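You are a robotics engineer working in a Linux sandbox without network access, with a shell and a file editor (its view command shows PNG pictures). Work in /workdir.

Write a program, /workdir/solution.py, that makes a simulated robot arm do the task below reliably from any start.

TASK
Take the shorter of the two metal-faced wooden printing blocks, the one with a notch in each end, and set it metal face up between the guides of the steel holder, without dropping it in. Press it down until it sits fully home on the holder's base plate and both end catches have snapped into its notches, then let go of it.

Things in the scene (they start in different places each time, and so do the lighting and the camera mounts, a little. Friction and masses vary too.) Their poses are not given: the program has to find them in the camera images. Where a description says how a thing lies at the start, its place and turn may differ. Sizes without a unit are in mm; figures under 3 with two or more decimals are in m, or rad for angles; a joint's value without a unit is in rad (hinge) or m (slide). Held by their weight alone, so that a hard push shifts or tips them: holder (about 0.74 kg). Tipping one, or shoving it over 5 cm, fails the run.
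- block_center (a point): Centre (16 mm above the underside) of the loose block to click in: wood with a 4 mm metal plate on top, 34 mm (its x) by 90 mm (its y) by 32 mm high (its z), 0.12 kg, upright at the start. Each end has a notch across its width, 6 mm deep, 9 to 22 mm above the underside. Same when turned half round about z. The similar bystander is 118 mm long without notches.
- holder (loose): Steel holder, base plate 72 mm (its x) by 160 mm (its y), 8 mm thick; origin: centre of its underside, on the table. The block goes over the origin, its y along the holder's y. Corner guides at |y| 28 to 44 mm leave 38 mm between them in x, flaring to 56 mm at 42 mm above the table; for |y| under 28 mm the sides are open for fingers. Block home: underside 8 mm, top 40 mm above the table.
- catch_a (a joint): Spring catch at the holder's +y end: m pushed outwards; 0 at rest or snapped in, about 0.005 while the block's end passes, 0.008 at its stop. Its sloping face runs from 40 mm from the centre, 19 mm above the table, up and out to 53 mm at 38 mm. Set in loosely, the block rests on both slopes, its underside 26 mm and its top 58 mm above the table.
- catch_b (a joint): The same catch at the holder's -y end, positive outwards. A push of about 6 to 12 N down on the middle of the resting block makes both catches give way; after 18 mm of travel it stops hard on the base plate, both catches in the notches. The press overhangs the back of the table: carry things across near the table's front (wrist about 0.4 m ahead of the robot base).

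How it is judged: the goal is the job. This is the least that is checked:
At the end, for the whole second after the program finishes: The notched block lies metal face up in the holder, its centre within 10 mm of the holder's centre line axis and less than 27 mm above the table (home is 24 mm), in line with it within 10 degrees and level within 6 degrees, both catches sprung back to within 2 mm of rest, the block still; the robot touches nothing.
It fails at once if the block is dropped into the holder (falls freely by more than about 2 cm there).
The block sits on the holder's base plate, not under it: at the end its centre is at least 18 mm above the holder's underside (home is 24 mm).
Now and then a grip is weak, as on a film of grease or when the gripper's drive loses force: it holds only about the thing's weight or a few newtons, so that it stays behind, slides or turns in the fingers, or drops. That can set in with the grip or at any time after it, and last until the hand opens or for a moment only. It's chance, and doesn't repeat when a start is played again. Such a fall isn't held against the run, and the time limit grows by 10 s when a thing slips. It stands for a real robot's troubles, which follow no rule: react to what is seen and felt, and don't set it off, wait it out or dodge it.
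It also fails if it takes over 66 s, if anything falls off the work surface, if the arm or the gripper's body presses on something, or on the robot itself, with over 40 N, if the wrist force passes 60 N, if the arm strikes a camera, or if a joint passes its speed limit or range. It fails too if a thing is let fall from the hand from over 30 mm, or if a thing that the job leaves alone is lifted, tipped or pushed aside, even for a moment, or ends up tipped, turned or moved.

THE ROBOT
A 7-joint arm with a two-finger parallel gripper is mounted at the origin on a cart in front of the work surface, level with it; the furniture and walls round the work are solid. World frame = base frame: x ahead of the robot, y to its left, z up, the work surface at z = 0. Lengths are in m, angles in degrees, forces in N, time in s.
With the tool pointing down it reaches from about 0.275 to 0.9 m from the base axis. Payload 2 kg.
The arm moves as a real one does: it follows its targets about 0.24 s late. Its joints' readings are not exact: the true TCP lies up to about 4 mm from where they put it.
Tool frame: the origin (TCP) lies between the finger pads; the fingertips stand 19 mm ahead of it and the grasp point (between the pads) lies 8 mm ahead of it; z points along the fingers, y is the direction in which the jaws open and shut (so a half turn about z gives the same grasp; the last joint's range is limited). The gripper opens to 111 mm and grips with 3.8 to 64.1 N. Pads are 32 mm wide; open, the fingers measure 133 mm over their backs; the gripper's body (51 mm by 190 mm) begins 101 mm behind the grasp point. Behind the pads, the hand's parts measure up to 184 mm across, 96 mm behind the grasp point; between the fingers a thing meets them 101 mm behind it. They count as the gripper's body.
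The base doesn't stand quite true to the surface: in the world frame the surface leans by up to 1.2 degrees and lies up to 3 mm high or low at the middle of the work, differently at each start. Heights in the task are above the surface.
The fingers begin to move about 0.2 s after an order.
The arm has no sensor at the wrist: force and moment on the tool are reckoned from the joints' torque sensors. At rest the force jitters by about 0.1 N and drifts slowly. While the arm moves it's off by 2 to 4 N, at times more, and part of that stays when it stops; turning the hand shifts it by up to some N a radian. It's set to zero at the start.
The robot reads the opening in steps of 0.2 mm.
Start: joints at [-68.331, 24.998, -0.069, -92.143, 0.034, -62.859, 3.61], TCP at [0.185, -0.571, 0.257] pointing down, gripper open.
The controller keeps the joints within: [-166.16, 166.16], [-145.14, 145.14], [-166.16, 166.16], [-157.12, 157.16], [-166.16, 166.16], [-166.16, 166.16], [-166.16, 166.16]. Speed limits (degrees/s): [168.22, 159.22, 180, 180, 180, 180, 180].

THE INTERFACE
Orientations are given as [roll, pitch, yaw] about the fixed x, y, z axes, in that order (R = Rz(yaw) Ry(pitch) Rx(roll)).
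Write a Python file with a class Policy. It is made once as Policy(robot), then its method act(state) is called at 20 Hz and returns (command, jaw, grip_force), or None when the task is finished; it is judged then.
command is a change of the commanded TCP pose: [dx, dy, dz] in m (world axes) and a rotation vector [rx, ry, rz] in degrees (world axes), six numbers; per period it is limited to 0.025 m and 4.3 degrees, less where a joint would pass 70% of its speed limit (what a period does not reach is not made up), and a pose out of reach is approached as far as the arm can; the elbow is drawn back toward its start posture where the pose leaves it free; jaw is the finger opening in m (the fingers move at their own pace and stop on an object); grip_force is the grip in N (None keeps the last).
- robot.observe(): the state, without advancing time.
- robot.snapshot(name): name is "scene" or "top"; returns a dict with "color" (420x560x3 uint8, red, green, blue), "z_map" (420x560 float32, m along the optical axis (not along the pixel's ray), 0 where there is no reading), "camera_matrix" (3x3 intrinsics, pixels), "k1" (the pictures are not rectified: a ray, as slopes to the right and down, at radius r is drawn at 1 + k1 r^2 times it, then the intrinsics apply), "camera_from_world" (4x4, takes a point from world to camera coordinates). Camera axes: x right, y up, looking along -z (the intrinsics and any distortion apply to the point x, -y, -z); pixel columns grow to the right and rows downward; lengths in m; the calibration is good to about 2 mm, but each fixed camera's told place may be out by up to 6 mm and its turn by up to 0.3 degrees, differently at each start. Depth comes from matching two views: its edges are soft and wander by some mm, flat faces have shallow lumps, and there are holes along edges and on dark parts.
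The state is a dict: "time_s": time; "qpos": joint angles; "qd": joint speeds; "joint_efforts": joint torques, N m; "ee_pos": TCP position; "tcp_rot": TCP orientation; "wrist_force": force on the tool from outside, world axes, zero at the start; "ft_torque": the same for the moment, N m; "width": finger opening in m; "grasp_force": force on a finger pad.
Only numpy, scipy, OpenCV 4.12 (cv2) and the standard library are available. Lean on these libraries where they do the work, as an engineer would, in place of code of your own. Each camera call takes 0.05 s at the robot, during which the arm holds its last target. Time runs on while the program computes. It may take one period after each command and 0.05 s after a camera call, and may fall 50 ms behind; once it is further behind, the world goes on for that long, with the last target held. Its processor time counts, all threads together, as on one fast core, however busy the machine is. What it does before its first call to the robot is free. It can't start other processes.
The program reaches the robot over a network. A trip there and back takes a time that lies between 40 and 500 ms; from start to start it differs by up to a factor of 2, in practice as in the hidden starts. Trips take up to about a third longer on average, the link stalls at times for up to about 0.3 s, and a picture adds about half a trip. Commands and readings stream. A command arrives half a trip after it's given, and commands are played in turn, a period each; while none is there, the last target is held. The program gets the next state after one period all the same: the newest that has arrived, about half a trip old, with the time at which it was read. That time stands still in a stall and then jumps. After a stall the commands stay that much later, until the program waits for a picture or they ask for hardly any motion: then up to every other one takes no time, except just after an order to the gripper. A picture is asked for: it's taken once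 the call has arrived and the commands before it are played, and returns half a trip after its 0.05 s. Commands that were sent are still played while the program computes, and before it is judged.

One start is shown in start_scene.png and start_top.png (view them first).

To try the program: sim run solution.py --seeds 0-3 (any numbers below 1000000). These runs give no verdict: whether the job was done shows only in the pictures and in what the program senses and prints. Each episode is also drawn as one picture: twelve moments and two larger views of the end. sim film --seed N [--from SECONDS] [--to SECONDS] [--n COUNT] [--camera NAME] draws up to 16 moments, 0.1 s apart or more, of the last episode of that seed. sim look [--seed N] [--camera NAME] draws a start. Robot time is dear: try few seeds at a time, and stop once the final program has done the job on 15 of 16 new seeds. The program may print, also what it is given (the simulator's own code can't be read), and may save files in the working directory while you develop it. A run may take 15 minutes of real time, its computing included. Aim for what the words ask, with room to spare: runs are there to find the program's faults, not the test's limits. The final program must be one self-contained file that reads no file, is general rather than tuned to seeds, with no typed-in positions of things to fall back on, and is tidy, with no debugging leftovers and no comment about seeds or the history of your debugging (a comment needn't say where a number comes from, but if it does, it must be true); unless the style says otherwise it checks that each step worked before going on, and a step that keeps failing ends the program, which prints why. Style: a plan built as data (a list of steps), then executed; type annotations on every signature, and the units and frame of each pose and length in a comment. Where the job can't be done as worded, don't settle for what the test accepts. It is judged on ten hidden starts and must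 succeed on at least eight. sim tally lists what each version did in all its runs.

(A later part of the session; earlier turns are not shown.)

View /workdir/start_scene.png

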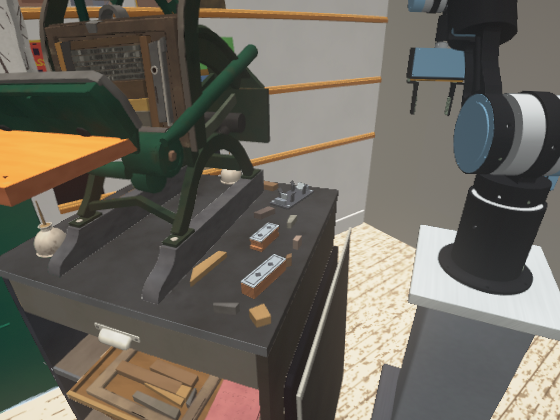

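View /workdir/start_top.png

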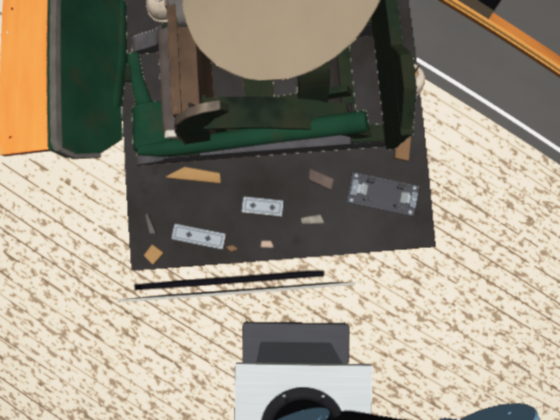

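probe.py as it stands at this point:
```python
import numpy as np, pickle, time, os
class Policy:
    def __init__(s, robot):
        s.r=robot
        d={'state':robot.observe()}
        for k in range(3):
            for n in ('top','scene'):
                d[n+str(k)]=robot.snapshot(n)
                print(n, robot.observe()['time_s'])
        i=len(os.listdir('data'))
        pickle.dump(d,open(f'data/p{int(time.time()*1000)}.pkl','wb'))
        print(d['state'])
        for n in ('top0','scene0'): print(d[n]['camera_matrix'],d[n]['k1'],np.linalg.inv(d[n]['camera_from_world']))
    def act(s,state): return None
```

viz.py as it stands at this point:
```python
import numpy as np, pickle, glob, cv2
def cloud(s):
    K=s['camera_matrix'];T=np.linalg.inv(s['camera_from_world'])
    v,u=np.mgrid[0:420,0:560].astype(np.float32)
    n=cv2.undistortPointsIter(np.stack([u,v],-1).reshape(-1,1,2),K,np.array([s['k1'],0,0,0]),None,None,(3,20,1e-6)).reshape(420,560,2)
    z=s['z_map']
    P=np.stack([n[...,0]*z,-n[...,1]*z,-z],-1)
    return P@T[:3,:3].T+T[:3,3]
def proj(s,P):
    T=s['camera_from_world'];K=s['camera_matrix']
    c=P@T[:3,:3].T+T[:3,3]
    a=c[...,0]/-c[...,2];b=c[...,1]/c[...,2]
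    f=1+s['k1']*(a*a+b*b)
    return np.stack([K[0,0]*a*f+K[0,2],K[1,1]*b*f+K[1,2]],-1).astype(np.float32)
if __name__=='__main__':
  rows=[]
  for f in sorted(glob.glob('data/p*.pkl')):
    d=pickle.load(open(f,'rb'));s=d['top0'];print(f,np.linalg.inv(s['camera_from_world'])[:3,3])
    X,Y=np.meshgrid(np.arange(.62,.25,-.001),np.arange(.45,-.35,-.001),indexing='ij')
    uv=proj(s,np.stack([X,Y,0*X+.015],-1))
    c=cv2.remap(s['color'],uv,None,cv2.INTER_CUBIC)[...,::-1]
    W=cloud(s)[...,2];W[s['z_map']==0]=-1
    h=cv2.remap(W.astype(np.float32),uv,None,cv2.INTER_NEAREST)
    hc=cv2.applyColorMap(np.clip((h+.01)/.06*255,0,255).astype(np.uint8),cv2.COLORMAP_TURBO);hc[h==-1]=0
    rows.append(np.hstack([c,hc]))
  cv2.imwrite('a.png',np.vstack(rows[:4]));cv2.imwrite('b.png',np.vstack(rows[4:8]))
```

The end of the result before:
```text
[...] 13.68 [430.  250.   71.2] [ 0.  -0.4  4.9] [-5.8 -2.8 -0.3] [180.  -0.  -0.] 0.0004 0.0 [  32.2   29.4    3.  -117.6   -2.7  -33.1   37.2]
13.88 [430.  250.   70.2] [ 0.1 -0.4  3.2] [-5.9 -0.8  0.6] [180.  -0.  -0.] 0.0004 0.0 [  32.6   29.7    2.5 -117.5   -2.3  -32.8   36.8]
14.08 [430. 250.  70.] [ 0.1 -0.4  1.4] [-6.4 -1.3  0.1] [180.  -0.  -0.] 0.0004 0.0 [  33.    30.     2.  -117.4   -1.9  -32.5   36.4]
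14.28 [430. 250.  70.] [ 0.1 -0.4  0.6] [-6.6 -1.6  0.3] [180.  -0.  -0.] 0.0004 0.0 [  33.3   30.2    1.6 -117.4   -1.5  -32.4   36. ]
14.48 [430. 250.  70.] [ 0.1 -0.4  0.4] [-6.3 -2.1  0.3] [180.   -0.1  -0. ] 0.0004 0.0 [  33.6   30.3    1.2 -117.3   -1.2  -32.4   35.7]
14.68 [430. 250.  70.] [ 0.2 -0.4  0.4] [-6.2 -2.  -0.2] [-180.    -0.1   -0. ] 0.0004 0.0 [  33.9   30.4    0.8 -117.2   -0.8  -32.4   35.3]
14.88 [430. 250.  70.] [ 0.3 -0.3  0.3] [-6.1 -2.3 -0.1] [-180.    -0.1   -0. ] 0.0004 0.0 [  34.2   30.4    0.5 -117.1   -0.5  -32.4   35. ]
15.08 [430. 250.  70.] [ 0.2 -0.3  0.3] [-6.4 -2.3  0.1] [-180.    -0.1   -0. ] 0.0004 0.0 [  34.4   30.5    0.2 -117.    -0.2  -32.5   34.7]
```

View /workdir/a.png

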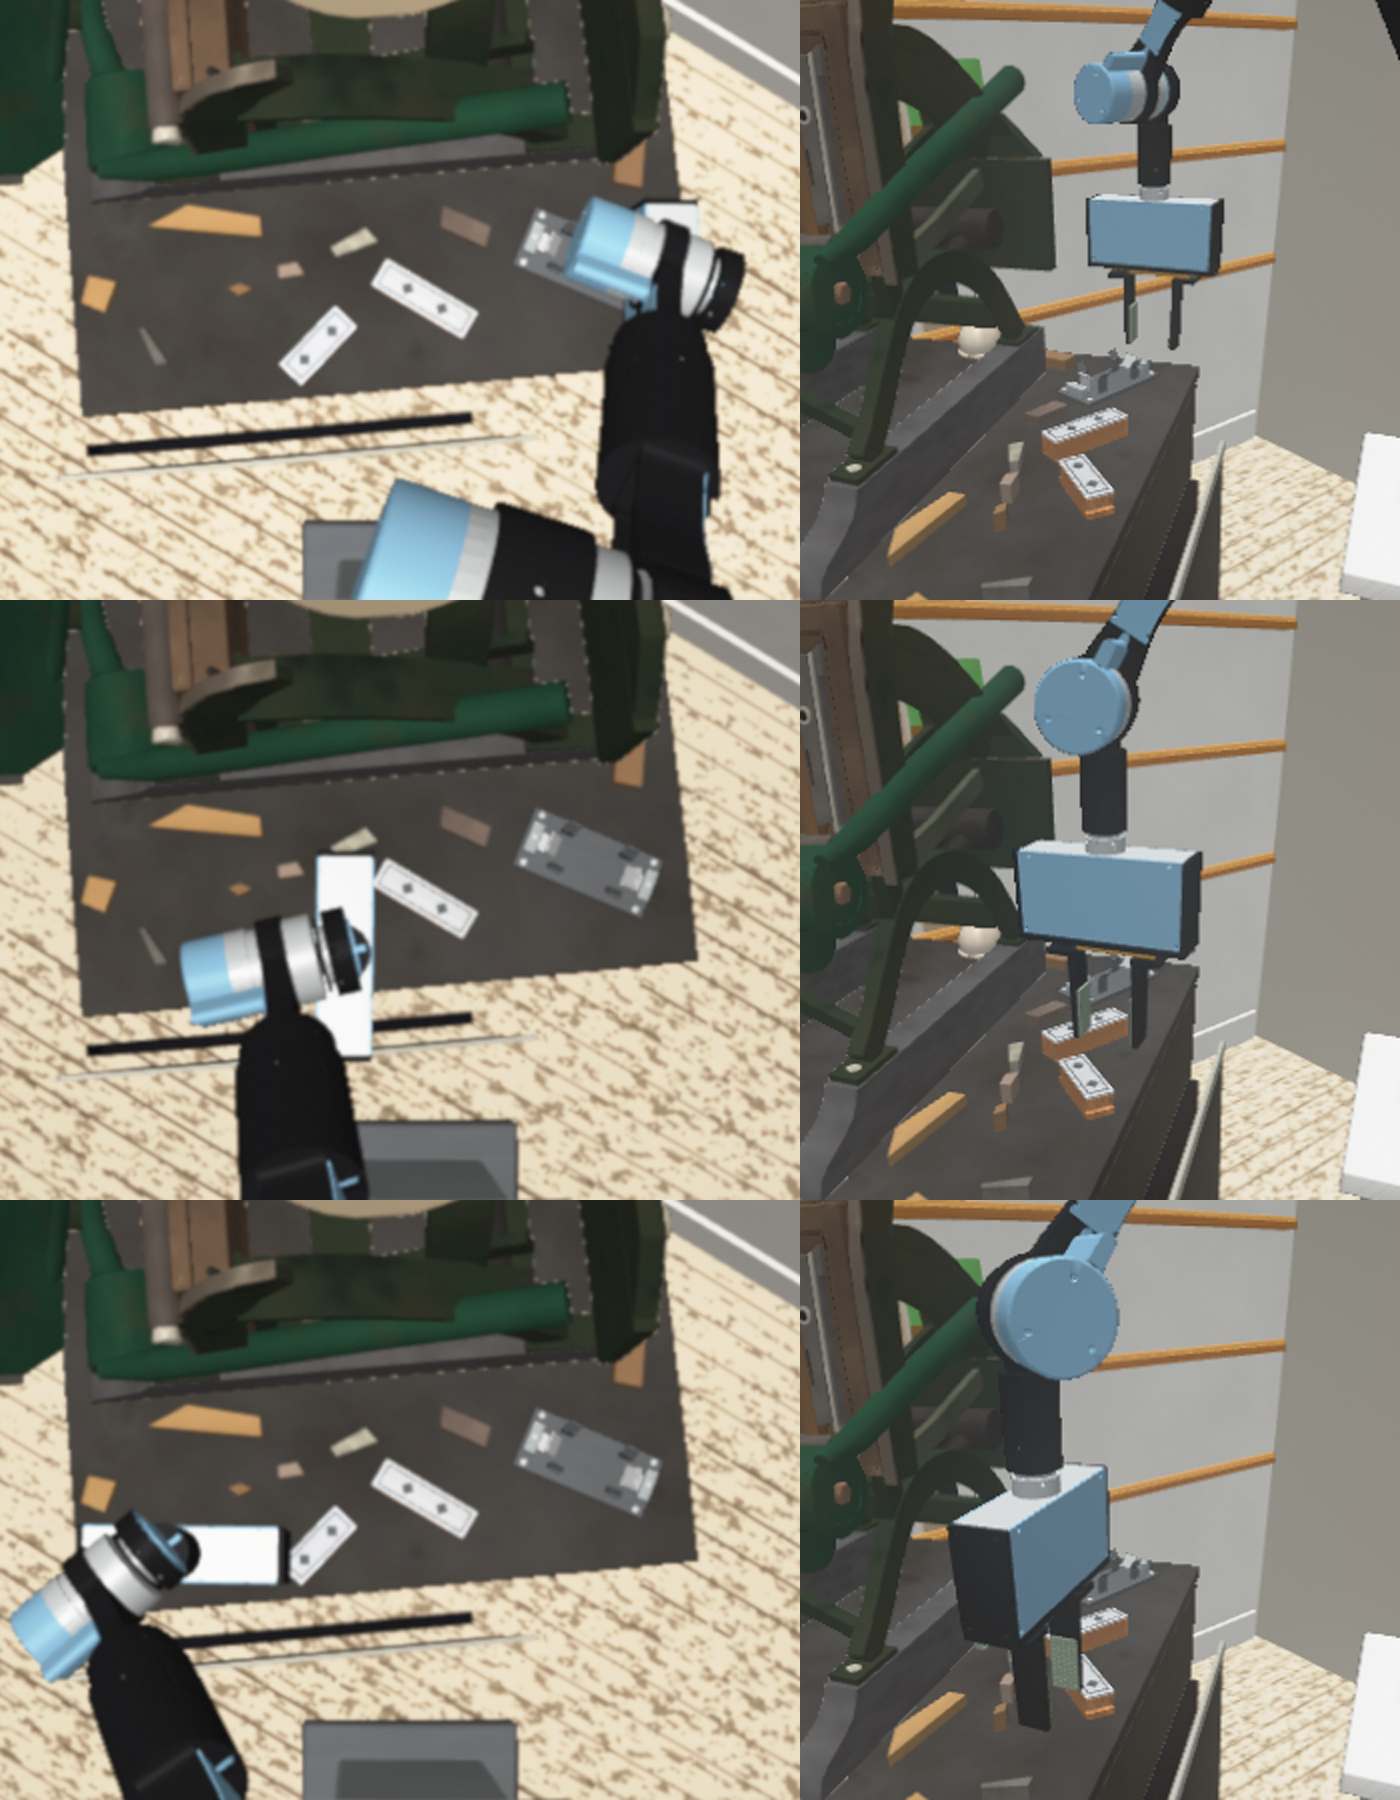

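```bash
cd /workdir; cat > probe.py <<'E'
import numpy as np, pickle, time, os
class Policy:
    def __init__(s, robot):
        d={'state':robot.observe(),'top0':robot.snapshot('top'),'scene0':robot.snapshot('scene')}
        n=f'data/q{int(time.time()*1e6)}.pkl'
        pickle.dump(d,open(n,'wb')); print(n)
    def act(s,state): return None
E
sim run probe.py --seeds 8-27 | grep -E 'seed|data' | paste - - 
cat > v4.py <<'E'
from viz import *
rows=[]
for f in sorted(glob.glob('data/q*.pkl')):
    d=pickle.load(open(f,'rb'));s=d['top0']
    X,Y=np.meshgrid(np.arange(.66,.34,-.002),np.arange(.45,-.35,-.002),indexing='ij')
    c=cv2.remap(s['color'],proj(s,np.stack([X,Y,0*X+.03],-1)),None,cv2.INTER_CUBIC)[...,::-1].copy()
    c[[30,80,130],::4]=(0,0,255)
    cv2.putText(c,f[-9:-4],(0,12),0,.4,(0,255,0))
    rows.append(c)
cv2.imwrite('a.png',np.vstack([np.hstack(rows[i:i+4]) for i in range(0,20,4)]))
E
python3 v4.py
```

View /workdir/a.png

```text
seed 8: ran (1.79 s)	    data/q1799217817990945.pkl
seed 9: ran (1.73 s)	    data/q1799217817351783.pkl
seed 10: ran (1.69 s)	    data/q1799217818545322.pkl
seed 11: ran (1.73 s)	    data/q1799217818582655.pkl
seed 12: ran (1.75 s)	    data/q1799217821612753.pkl
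seed 13: ran (1.68 s)	    data/q1799217822655098.pkl
seed 14: ran (1.74 s)	    data/q1799217822760279.pkl
seed 15: ran (1.62 s)	    data/q1799217823143672.pkl
seed 16: ran (1.67 s)	    data/q1799217825522526.pkl
seed 17: ran (1.75 s)	    data/q1799217826686678.pkl
seed 18: ran (1.72 s)	    data/q1799217826677035.pkl
seed 19: ran (1.74 s)	    data/q1799217827571872.pkl
seed 20: ran (1.63 s)	    data/q1799217829517563.pkl
seed 21: ran (1.7 s)	    data/q1799217831063679.pkl
seed 22: ran (1.62 s)	    data/q1799217830934662.pkl
seed 23: ran (1.74 s)	    data/q1799217831607345.pkl
seed 24: ran (1.77 s)	    data/q1799217833968645.pkl
seed 25: ran (1.77 s)	    data/q1799217835375773.pkl
seed 26: ran (1.77 s)	    data/q1799217835368491.pkl
seed 27: ran (1.62 s)	    data/q1799217836180910.pkl
```

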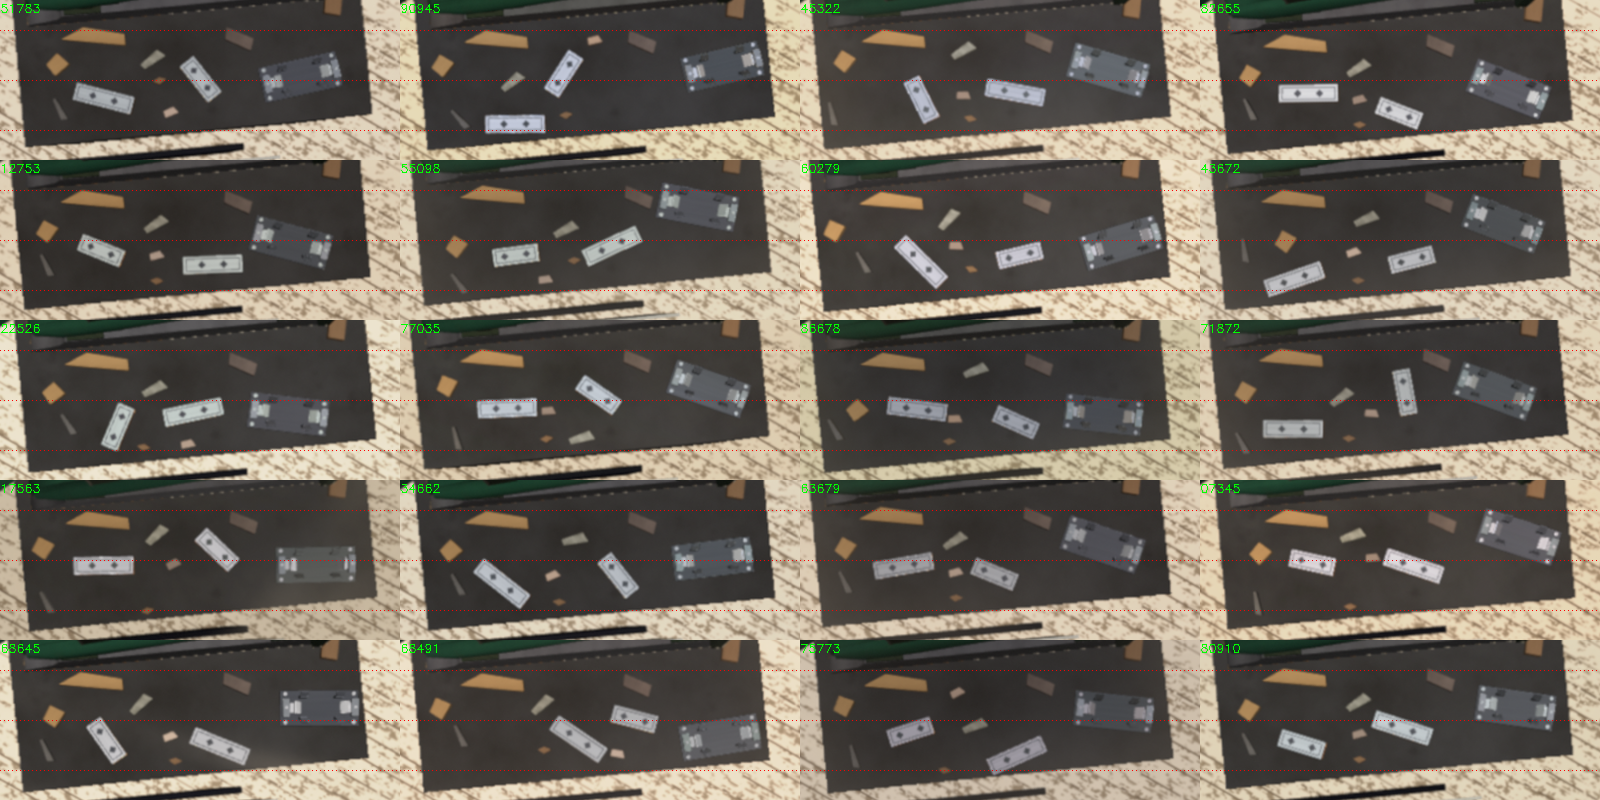

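```bash
cd /workdir; cat > v5.py <<'E'
from viz import *
P=[];C=[]
for f in sorted(glob.glob('data/[pq]*.pkl')):
    d=pickle.load(open(f,'rb'))
    for n in('top0','scene0'):
        s=d[n];z=s['z_map'];g=cv2.dilate(z,np.ones((3,3)))-cv2.erode(z,np.ones((3,3)))
        m=(z>0)&(g<.04);P.append(cloud(s)[m]);C.append(np.full(m.sum(),n=='top0'))
P=np.vstack(P);C=np.concatenate(C)
ims=[]
for z0,z1 in[(.05,.11),(.11,.15),(.15,.19),(.19,.23),(.23,.27),(.27,.33),(.33,.40),(.40,.5)]:
    im=np.zeros((300,800,3),np.uint8)
    for c,ch in((0,2),(1,1)):
        q=P[(P[:,2]>z0)&(P[:,2]<z1)&(C==c)]
        H,_,_=np.histogram2d(.8-q[:,0],.45-q[:,1],bins=(150,400),range=((0,.3),(0,.8)))
        im[...,ch]=np.clip(cv2.resize(H,(800,300),interpolation=0)*60,0,255)
    im[::50,::3]=(255,100,100);im[::3,50::100]=(255,100,100)
    cv2.putText(im,f'z {z0}-{z1}  x .8..0.5, y .45..-.35',(0,290),0,.6,(255,255,255));ims.append(im)
cv2.imwrite('a.png',np.hstack([np.vstack(ims[:4]),np.vstack(ims[4:])]))
d=pickle.load(open('data/q1799217822655098.pkl','rb'))
cv2.imwrite('b.png',np.hstack([cv2.resize(cv2.convertScaleAbs(d['scene0']['color'][0:280,100:380,::-1],alpha=1.8),None,fx=3,fy=3,interpolation=2),cv2.resize(cv2.convertScaleAbs(d['top0']['color'][0:280,200:480,::-1],alpha=1.8),None,fx=3,fy=3,interpolation=2)]))
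E
python3 v5.py
```

View /workdir/a.png

View /workdir/b.png

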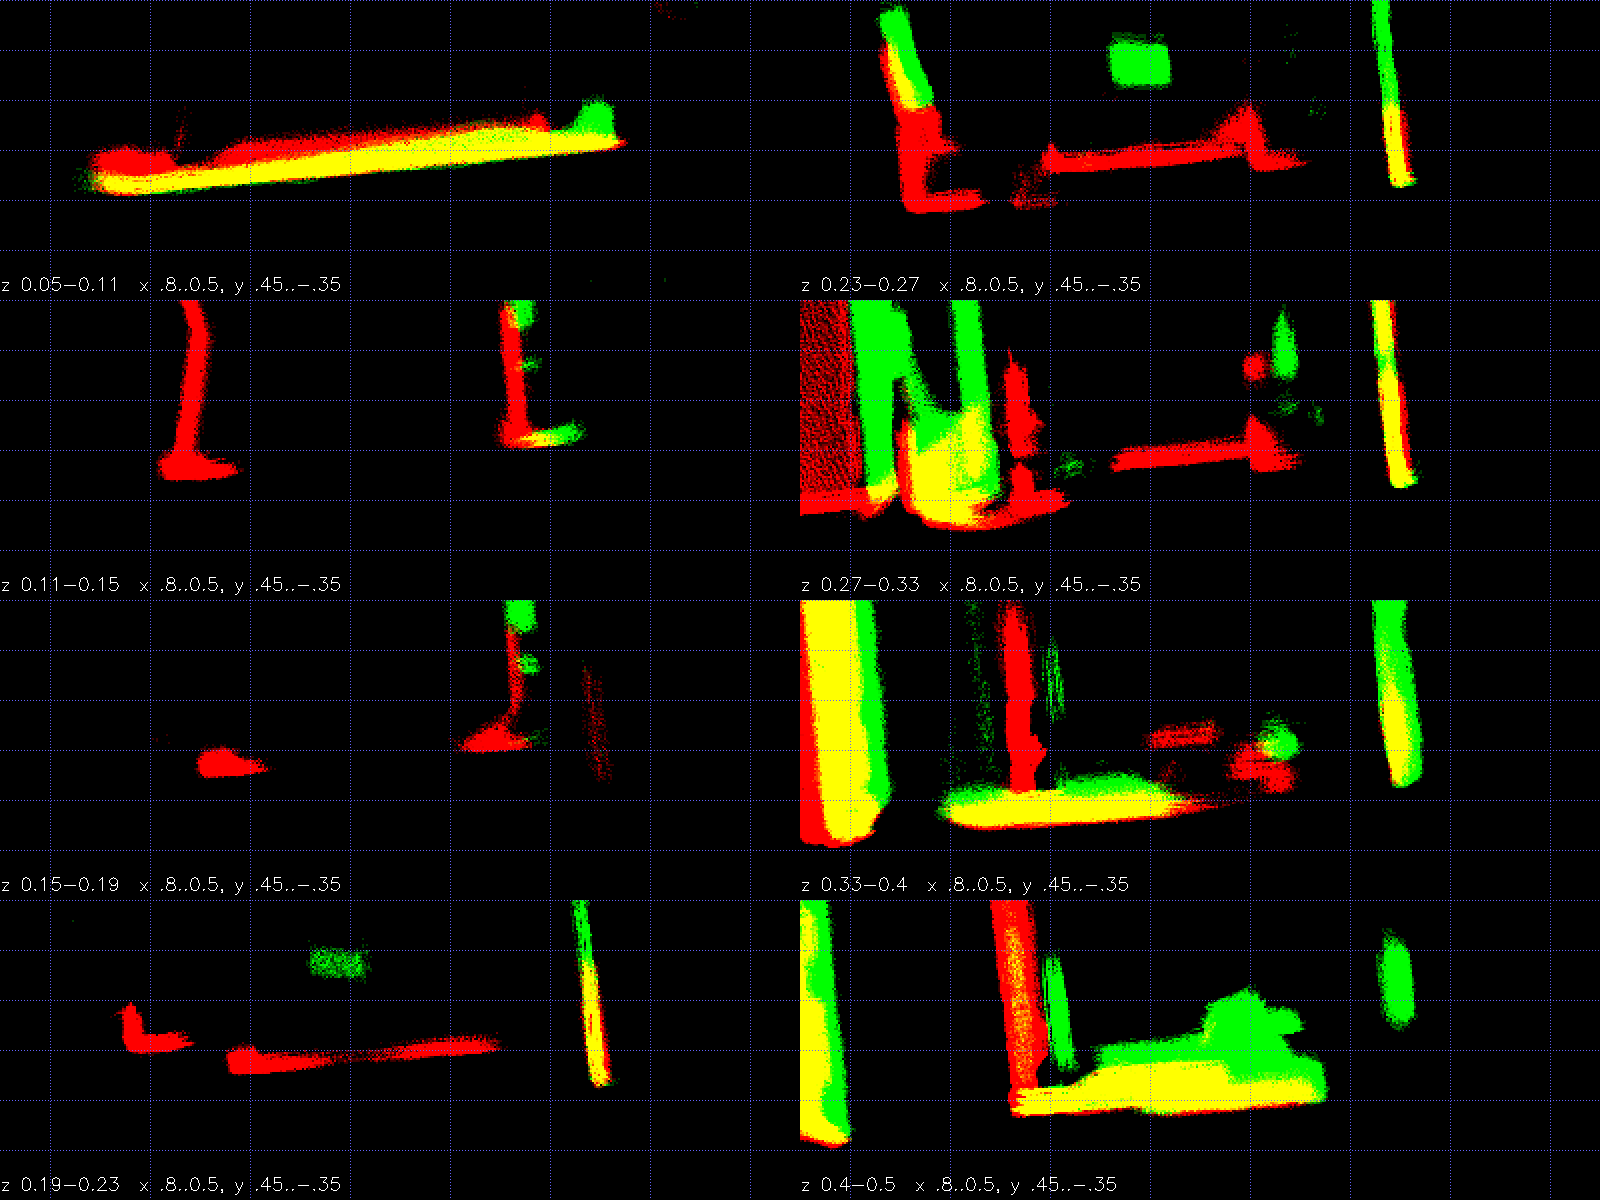

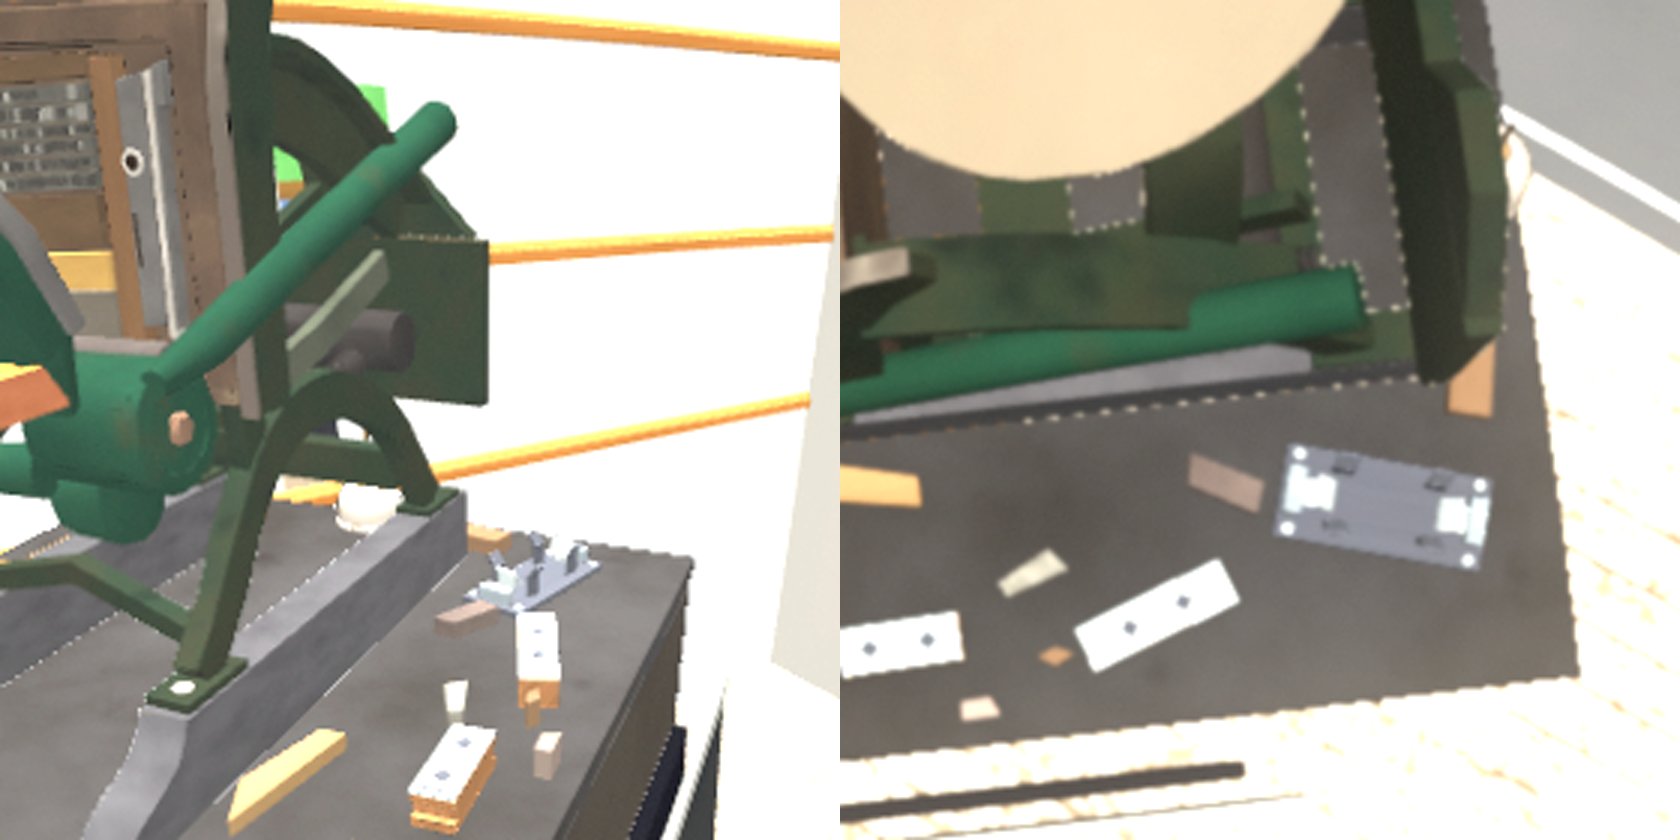

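```bash
cd /workdir; cat > k.py <<'E'
from viz import *
from scipy.spatial.transform import Rotation as R
from scipy.optimize import least_squares
log,sn=pickle.load(open('data/m.pkl','rb'))
Q=np.array([s['qpos'] for s,_ in log]);P=np.array([s['ee_pos'] for s,_ in log]);Rt=R.from_euler('xyz',[s['tcp_rot'] for s,_ in log],degrees=True)
import itertools
best=[]
for sg in itertools.product([1,-1],repeat=5):
    sg=(1,1)+sg
    Rs=[];M=R.identity(len(Q))
    for i,a in enumerate('zyzyzyz'):
        M=M*R.from_euler(a,sg[i]*Q[:,i],degrees=True);Rs.append(M)
    D=(M.inv()*Rt);best.append(((D*D.mean().inv()).magnitude().max(),sg,D.mean().as_euler('xyz',degrees=True),Rs))
best.sort(key=lambda b:b[0]);print([b[:3] for b in best[:2]]);Rs=best[0][3]
def f(d): return (np.array([0,0,d[0]])+Rs[1].apply([0,0,d[1]])+Rs[3].apply([0,0,d[2]])+Rs[5].apply([0,0,d[3]])-P).ravel()
r=least_squares(f,[.3,.4,.4,.3]);print(r.x,abs(r.fun).max())
ims=[]
for s in sn[1:]:
    st=s['state'];Rm=R.from_euler('xyz',st['tcp_rot'],degrees=True)
    im=np.zeros((520,800,3),np.uint8)
    for n,ch in(('top',1),('scene',2)):
        z=s[n]['z_map'];g=cv2.dilate(z,np.ones((3,3)))-cv2.erode(z,np.ones((3,3)))
        L=Rm.inv().apply(cloud(s[n])[(z>0)&(g<.04)]-st['ee_pos'])
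        L=L[(abs(L[:,:2]).max(1)<.199)&(L[:,2]>-.49)&(L[:,2]<.025)]
        if n=='top':
            m=(abs(L[:,0])<.02)&(abs(L[:,1])<.08)&(abs(L[:,2]+.2)<.04);print('top z',np.median(L[m,2]) if m.any() else None,m.sum())
        for k in(0,1):
            im[(490+L[:,2]*1000).astype(int),(200+400*k+L[:,k]*1000).astype(int),ch]=255
    im[90::100,::4]=(255,99,99);im[::4,::50]=(255,99,99);ims.append(im)
cv2.imwrite('a.png',np.vstack([np.hstack(ims[:2]),np.hstack(ims[2:])]))
ims=[]
for s in sn[1:]:
    st=s['state'];Rm=R.from_euler('xyz',st['tcp_rot'],degrees=True)
    X,Y=np.meshgrid(np.arange(-.05,.05,.00025),np.arange(-.125,.125,.00025))
    W=Rm.apply(np.stack([X,Y,0*X-.185],-1).reshape(-1,3))+st['ee_pos']
    ims.append(cv2.remap(s['top']['color'],proj(s['top'],W.reshape(*X.shape,3)),None,cv2.INTER_CUBIC)[...,::-1])
cv2.imwrite('b.png',np.hstack(ims))
E
python3 k.py
```

View /workdir/a.png

View /workdir/b.png

```text
[(np.float64(9.627329572561038e-16), (1, 1, 1, -1, 1, -1, 1), array([  0.,   0., 180.])), (np.float64(0.33533726078444703), (1, 1, 1, -1, -1, -1, 1), array([-1.29602804e+00,  6.60274060e-02,  1.79149756e+02]))]
[19.66590359  0.55779408  0.39316154 19.74396129] 0.060453534444584456
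top z -0.19453862058026616 8
top z -0.19626566907385457 814
top z -0.19609719025450023 760
top z -0.19599040808196827 745
```

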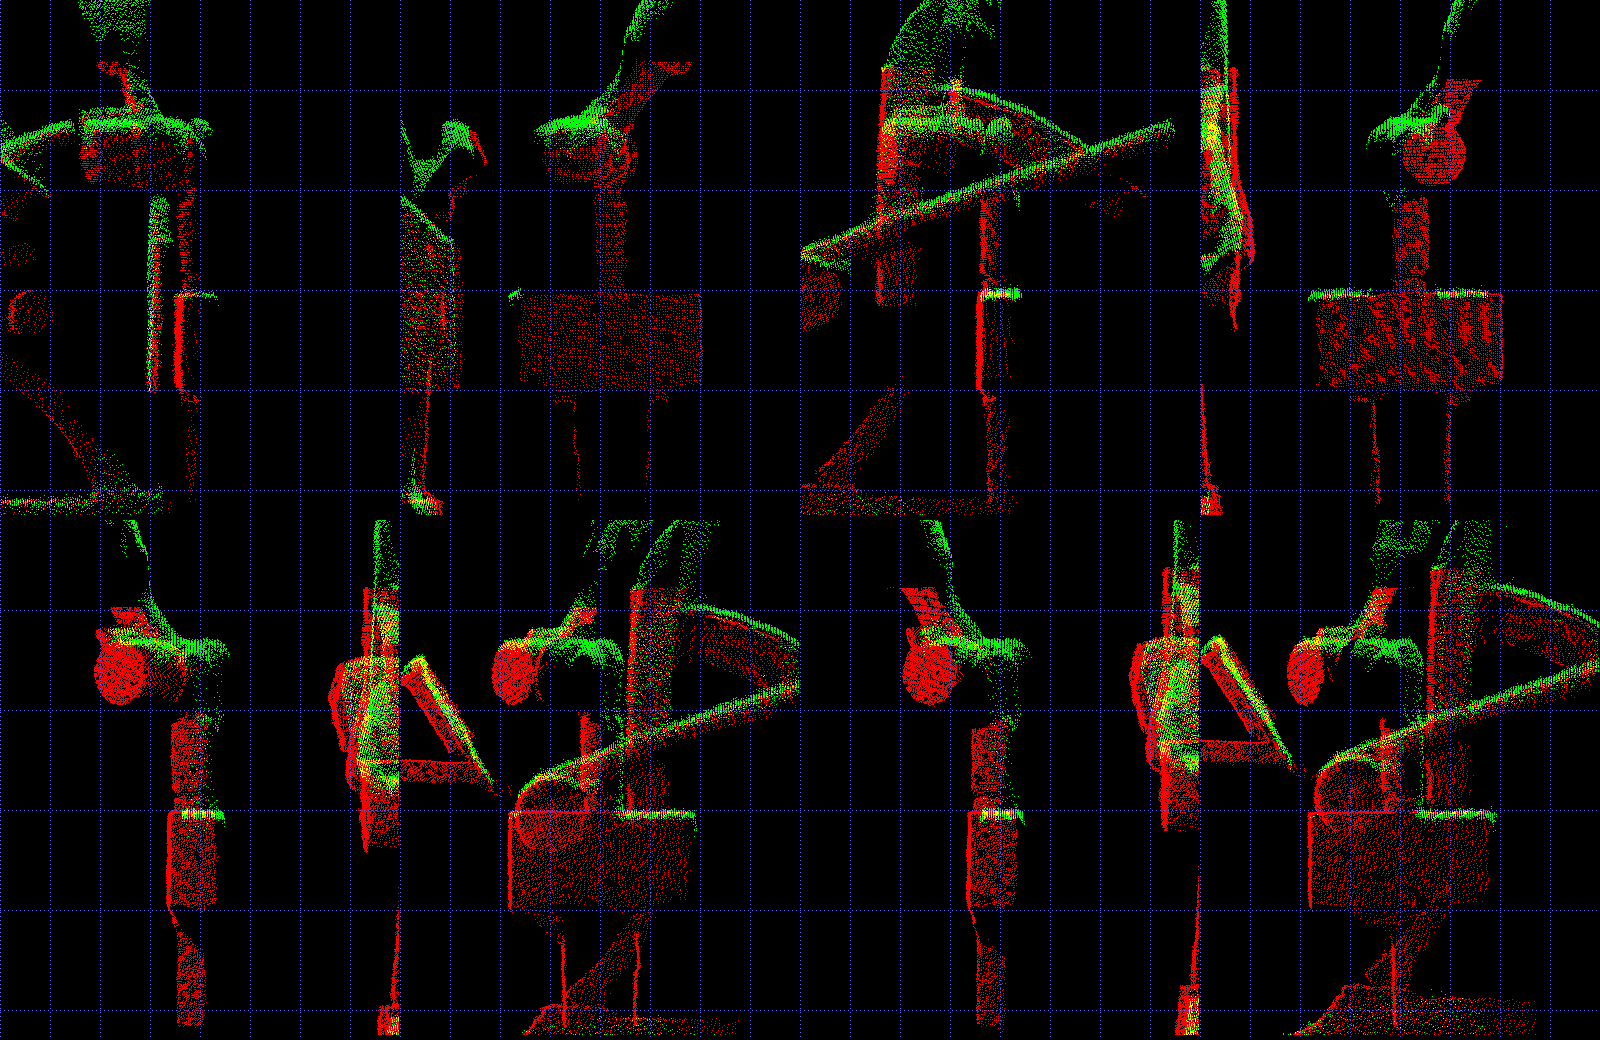

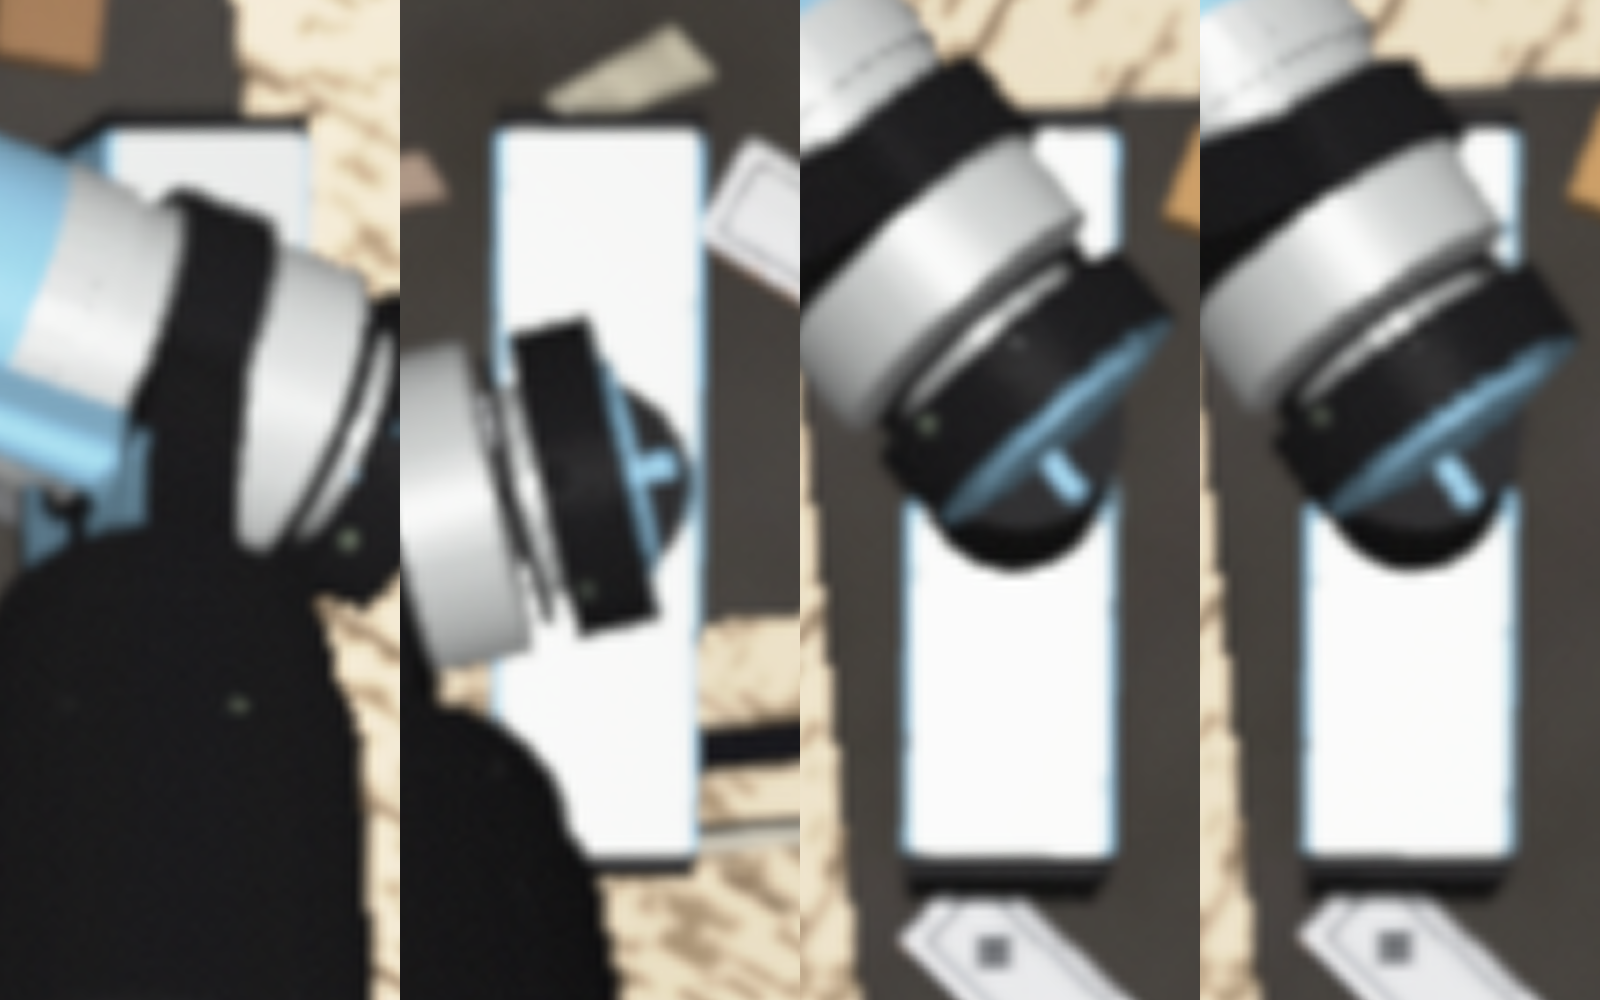

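```bash
cd /workdir; cat > k2.py <<'E'
exec(open('k.py').read().split('def f(d)')[0])
np.set_printoptions(precision=4,suppress=True)
def f(d):
    p=np.array([0,0,d[0]])+Rs[0].apply([d[1],d[2],0])+Rs[2].apply([d[3],d[4],d[5]])+Rs[3].apply([d[6],0,d[7]])+Rs[4].apply([d[8],d[9],0])+Rs[5].apply([d[10],0,.335])
    return np.r_[(p-P).ravel(),d*1e-5]
r=least_squares(f,np.zeros(11));print(r.x,abs(r.fun).max())
E
python3 k2.py
cat > av.py <<'E'
from viz import *
from scipy import ndimage as ni
def rect(s,pl,x,y,a,h,hx,hy,px,img):
    U,V=np.meshgrid(np.arange(-hx,hx+1e-9,px),np.arange(-hy,hy+1e-9,px))
    X=x+U*np.cos(a)-V*np.sin(a);Y=y+U*np.sin(a)+V*np.cos(a)
    return cv2.remap(img,proj(s,np.stack([X,Y,pl[0]*X+pl[1]*Y+pl[2]+h],-1)),None,cv2.INTER_CUBIC)
A={'s':[],'l':[],'h':[]};HH=[]
for f in sorted(glob.glob('data/[pq]*.pkl')):
    s=pickle.load(open(f,'rb'))['top0'];P=cloud(s);ok=(s['z_map']>0)
    q=P[ok&(abs(P[...,2])<.03)];m=np.ones(len(q),bool)
    for t in(.012,.008,.006,.006):
        pl=np.linalg.lstsq(np.c_[q[m,:2],np.ones(m.sum())],q[m,2],rcond=None)[0];m=abs(q[:,2]-q[:,:2]@pl[:2]-pl[2])<t
    H=np.where(ok,P[...,2]-P[...,:2]@pl[:2]-pl[2],0).astype(np.float32)
    B=s['color'][...,2].astype(np.float32)
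    b=rect(s,pl,.5,.05,0,.032,.12,.35,.001,B);h=rect(s,pl,.5,.05,0,.032,.12,.35,.001,cv2.medianBlur(H,3))
    cs,_=cv2.findContours(((b>95)&(h>.004)&(h<.05)).astype(np.uint8),0,2)
    for c in cs:
        (u,v),(w,l),a=cv2.minAreaRect(c)
        if w<l:w,l,a=l,w,a+90
        if 30<l<42 and 85<w<125:
            A['s' if w<104 else 'l'].append(rect(s,pl,.38+u/1e3,-.3+v/1e3,np.radians(a),.032,.09,.045,.00025,B))
    b=rect(s,pl,.5,-.15,0,.008,.12,.15,.001,B);h=cv2.GaussianBlur(rect(s,pl,.5,-.15,0,.008,.12,.15,.001,H),(0,0),2)
    cs,_=cv2.findContours(cv2.morphologyEx(((b>np.median(b)*1.3)&(h>-.004)).astype(np.uint8),cv2.MORPH_OPEN,np.ones((3,3))),0,2)
    for c in cs:
        (u,v),(w,l),a=cv2.minAreaRect(c)
        if w<l:w,l,a=l,w,a+90
        if 68<l<76 and 155<w<166:
            for t in(0,np.pi):
                A['h'].append(rect(s,pl,.38+u/1e3,-.3+v/1e3,np.radians(a)+t,.008,.09,.045,.00025,B));HH.append(rect(s,pl,.38+u/1e3,-.3+v/1e3,np.radians(a)+t,.008,.09,.045,.00025,H))
print({k:len(v) for k,v in A.items()})
M=[np.mean(v,0) for v in A.values()]+[np.mean(HH,0)*5000]
np.set_printoptions(precision=0,suppress=True,linewidth=200)
for m in M: print(m[180,360::4]);print(m[180::4,360])
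print(M[2][180+4*27,360::4]);print(M[2][180::4,360+4*71]);print(M[3][180::4,360+4*36]/5)
cv2.imwrite('a.png',np.vstack([np.hstack(M[:2]),np.hstack([M[2]*1.4,M[3]])]))
E
python3 av.py
```

View /workdir/a.png

```text
[(np.float64(9.627329572561038e-16), (1, 1, 1, -1, 1, -1, 1), array([  0.,   0., 180.])), (np.float64(0.33533726078444703), (1, 1, 1, -1, -1, -1, 1), array([-1.29602804e+00,  6.60274060e-02,  1.79149756e+02]))]
[ 0.3063  0.      0.09    0.     -0.078   0.5282  0.      0.4222 -0.
 -0.05    0.    ] 5.281828983665997e-06
{'s': 28, 'l': 28, 'h': 56}
[191. 191. 192. 191. 191. 191. 191. 191. 191. 191. 191. 190. 187. 182. 173. 160. 144. 129. 114. 103.  95.  91.  89.  90.  94. 100. 112. 126. 143. 160. 173. 183. 188. 190. 190. 188. 183. 175. 167.
 164. 167. 173. 177. 174. 160. 139. 112.  86.  67.  56.  51.  50.  50.  51.  51.  51.  51.  51.  51.  51.  51.  51.  51.  51.  51.  51.  51.  51.  51.  51.  51.  52.  52.  52.  52.  52.  53.  53.
  53.  53.  53.  54.  55.  56.  57.  59.  60.  62.  63.  63.  64.]
[191. 191. 192. 192. 192. 192. 192. 191. 188. 183. 175. 168. 165. 166. 169. 167. 156. 135. 108.  83.  63.  53.  50.  50.  51.  51.  51.  51.  51.  51.  51.  51.  51.  51.  51.  51.  51.  51.  51.
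  51.  51.  51.  51.  51.  51.  52.]
[192. 192. 192. 192. 192. 192. 192. 192. 192. 192. 192. 192. 190. 185. 176. 163. 146. 129. 114. 102.  95.  91.  90.  91.  93. 100. 111. 126. 143. 160. 174. 183. 189. 191. 192. 192. 192. 192. 192.
 192. 192. 192. 192. 192. 192. 192. 192. 192. 191. 188. 183. 175. 168. 165. 168. 173. 177. 173. 159. 137. 110.  85.  67.  56.  53.  51.  52.  52.  52.  52.  53.  53.  53.  54.  54.  55.  55.  56.
  56.  56.  56.  56.  56.  56.  56.  56.  55.  55.  55.  55.  55.]
[192. 192. 192. 192. 192. 192. 192. 191. 188. 182. 175. 169. 166. 168. 169. 167. 157. 136. 111.  86.  67.  56.  52.  52.  53.  53.  53.  53.  53.  53.  53.  53.  53.  53.  53.  53.  54.  55.  57.
  59.  60.  62.  64.  66.  67.  67.]
[ 90.  90.  90.  89.  89.  90.  90.  90.  90.  89.  89.  89.  90.  90.  90.  90.  90.  90.  90.  90.  90.  90.  90.  90.  90.  90.  90.  90.  90.  90.  90.  90.  90.  90.  90.  90.  90.  92.  97.
 105. 114. 125. 135. 141. 145. 147. 148. 149. 150. 152. 154. 155. 154. 155. 158. 163. 170. 176. 181. 182. 181. 176. 168. 159. 151. 148. 150. 154. 160. 163. 166. 167. 166. 164. 158. 150. 139. 126.
 110.  94.  80.  69.  61.  56.  54.  54.  54.  54.  54.  55.  55.]
[90. 90. 90. 90. 90. 90. 90. 90. 90. 90. 90. 90. 89. 89. 89. 89. 89. 90. 90. 90. 90. 90. 90. 90. 90. 90. 90. 90. 90. 90. 90. 89. 89. 87. 83. 76. 70. 63. 59. 57. 56. 56. 56. 56. 56. 56.]
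[ 35.  35.  36.  35.  36.  37.  38.  37.  35.  34.  35.  36.  37.  38.  37.  37.  37.  37.  38.  40.  41.  40.  39.  40.  41.  41.  39.  38.  38.  38.  39.  40.  40.  40.  41.  42.  44.  48.  51.
  57.  64.  75.  87.  98. 109. 118. 127. 134. 140. 141. 142. 145. 146. 146. 143. 140. 135. 128. 120. 113. 108. 103. 101. 100. 101. 104. 109. 114. 117. 118. 118. 118. 117. 114. 111. 105.  98.  86.
  72.  59.  46.  33.  24.  17.  11.   4.  -4.  -9. -17. -23. -32.]
[35. 35. 37. 39. 41. 43. 44. 43. 39. 37. 36. 37. 36. 36. 34. 33. 35. 37. 38. 38. 38. 38. 38. 38. 38. 38. 37. 37. 37. 37. 36. 33. 30. 26. 24. 21. 17. 12.  8.  6.  5.  3. -0. -4. -6. -5.]
[ 90.  90.  90.  90.  90.  90.  90.  90.  90.  90.  90.  90.  90.  90.  90.  90.  90.  90.  90.  90.  90.  90.  89.  89.  88.  88.  86.  85.  83.  81.  79.  77.  76.  76.  76.  76.  76.  76.  76.
  76.  76.  76.  77.  77.  79.  80.  81.  83.  85.  86.  88.  89.  89.  90.  90.  90.  90.  90.  90.  90.  90.  90.  92.  95. 102. 113. 126. 140. 151. 159. 162. 159. 151. 140. 127. 114. 102.  91.
  83.  76.  69.  64.  60.  57.  55.  55.  55.  56.  56.  57.  57.]
[167. 167. 165. 163. 160. 158. 155. 154. 152. 152. 151. 151. 151. 150. 148. 143. 137. 129. 119. 110. 102.  97.  96. 102. 113. 128. 145. 159. 169. 172. 170. 162. 148. 130. 111.  93.  77.  66.  60.
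  57.  56.  56.  56.  56.  56.  56.]
[ 9.  9.  9.  8.  8.  8.  8.  8.  8.  8.  9.  9.  9.  9. 10. 11. 13. 15. 17. 20. 23. 26. 29. 31. 32. 32. 32. 30. 29. 28. 26. 23. 20. 17. 14. 11.  9.  7.  4.  2.  1.  1. -0. -0. -1. -1.]
[ WARN:0@8.003] global loadsave.cpp:1063 imwrite_ Unsupported depth image for selected encoder is fallbacked to CV_8U.
```

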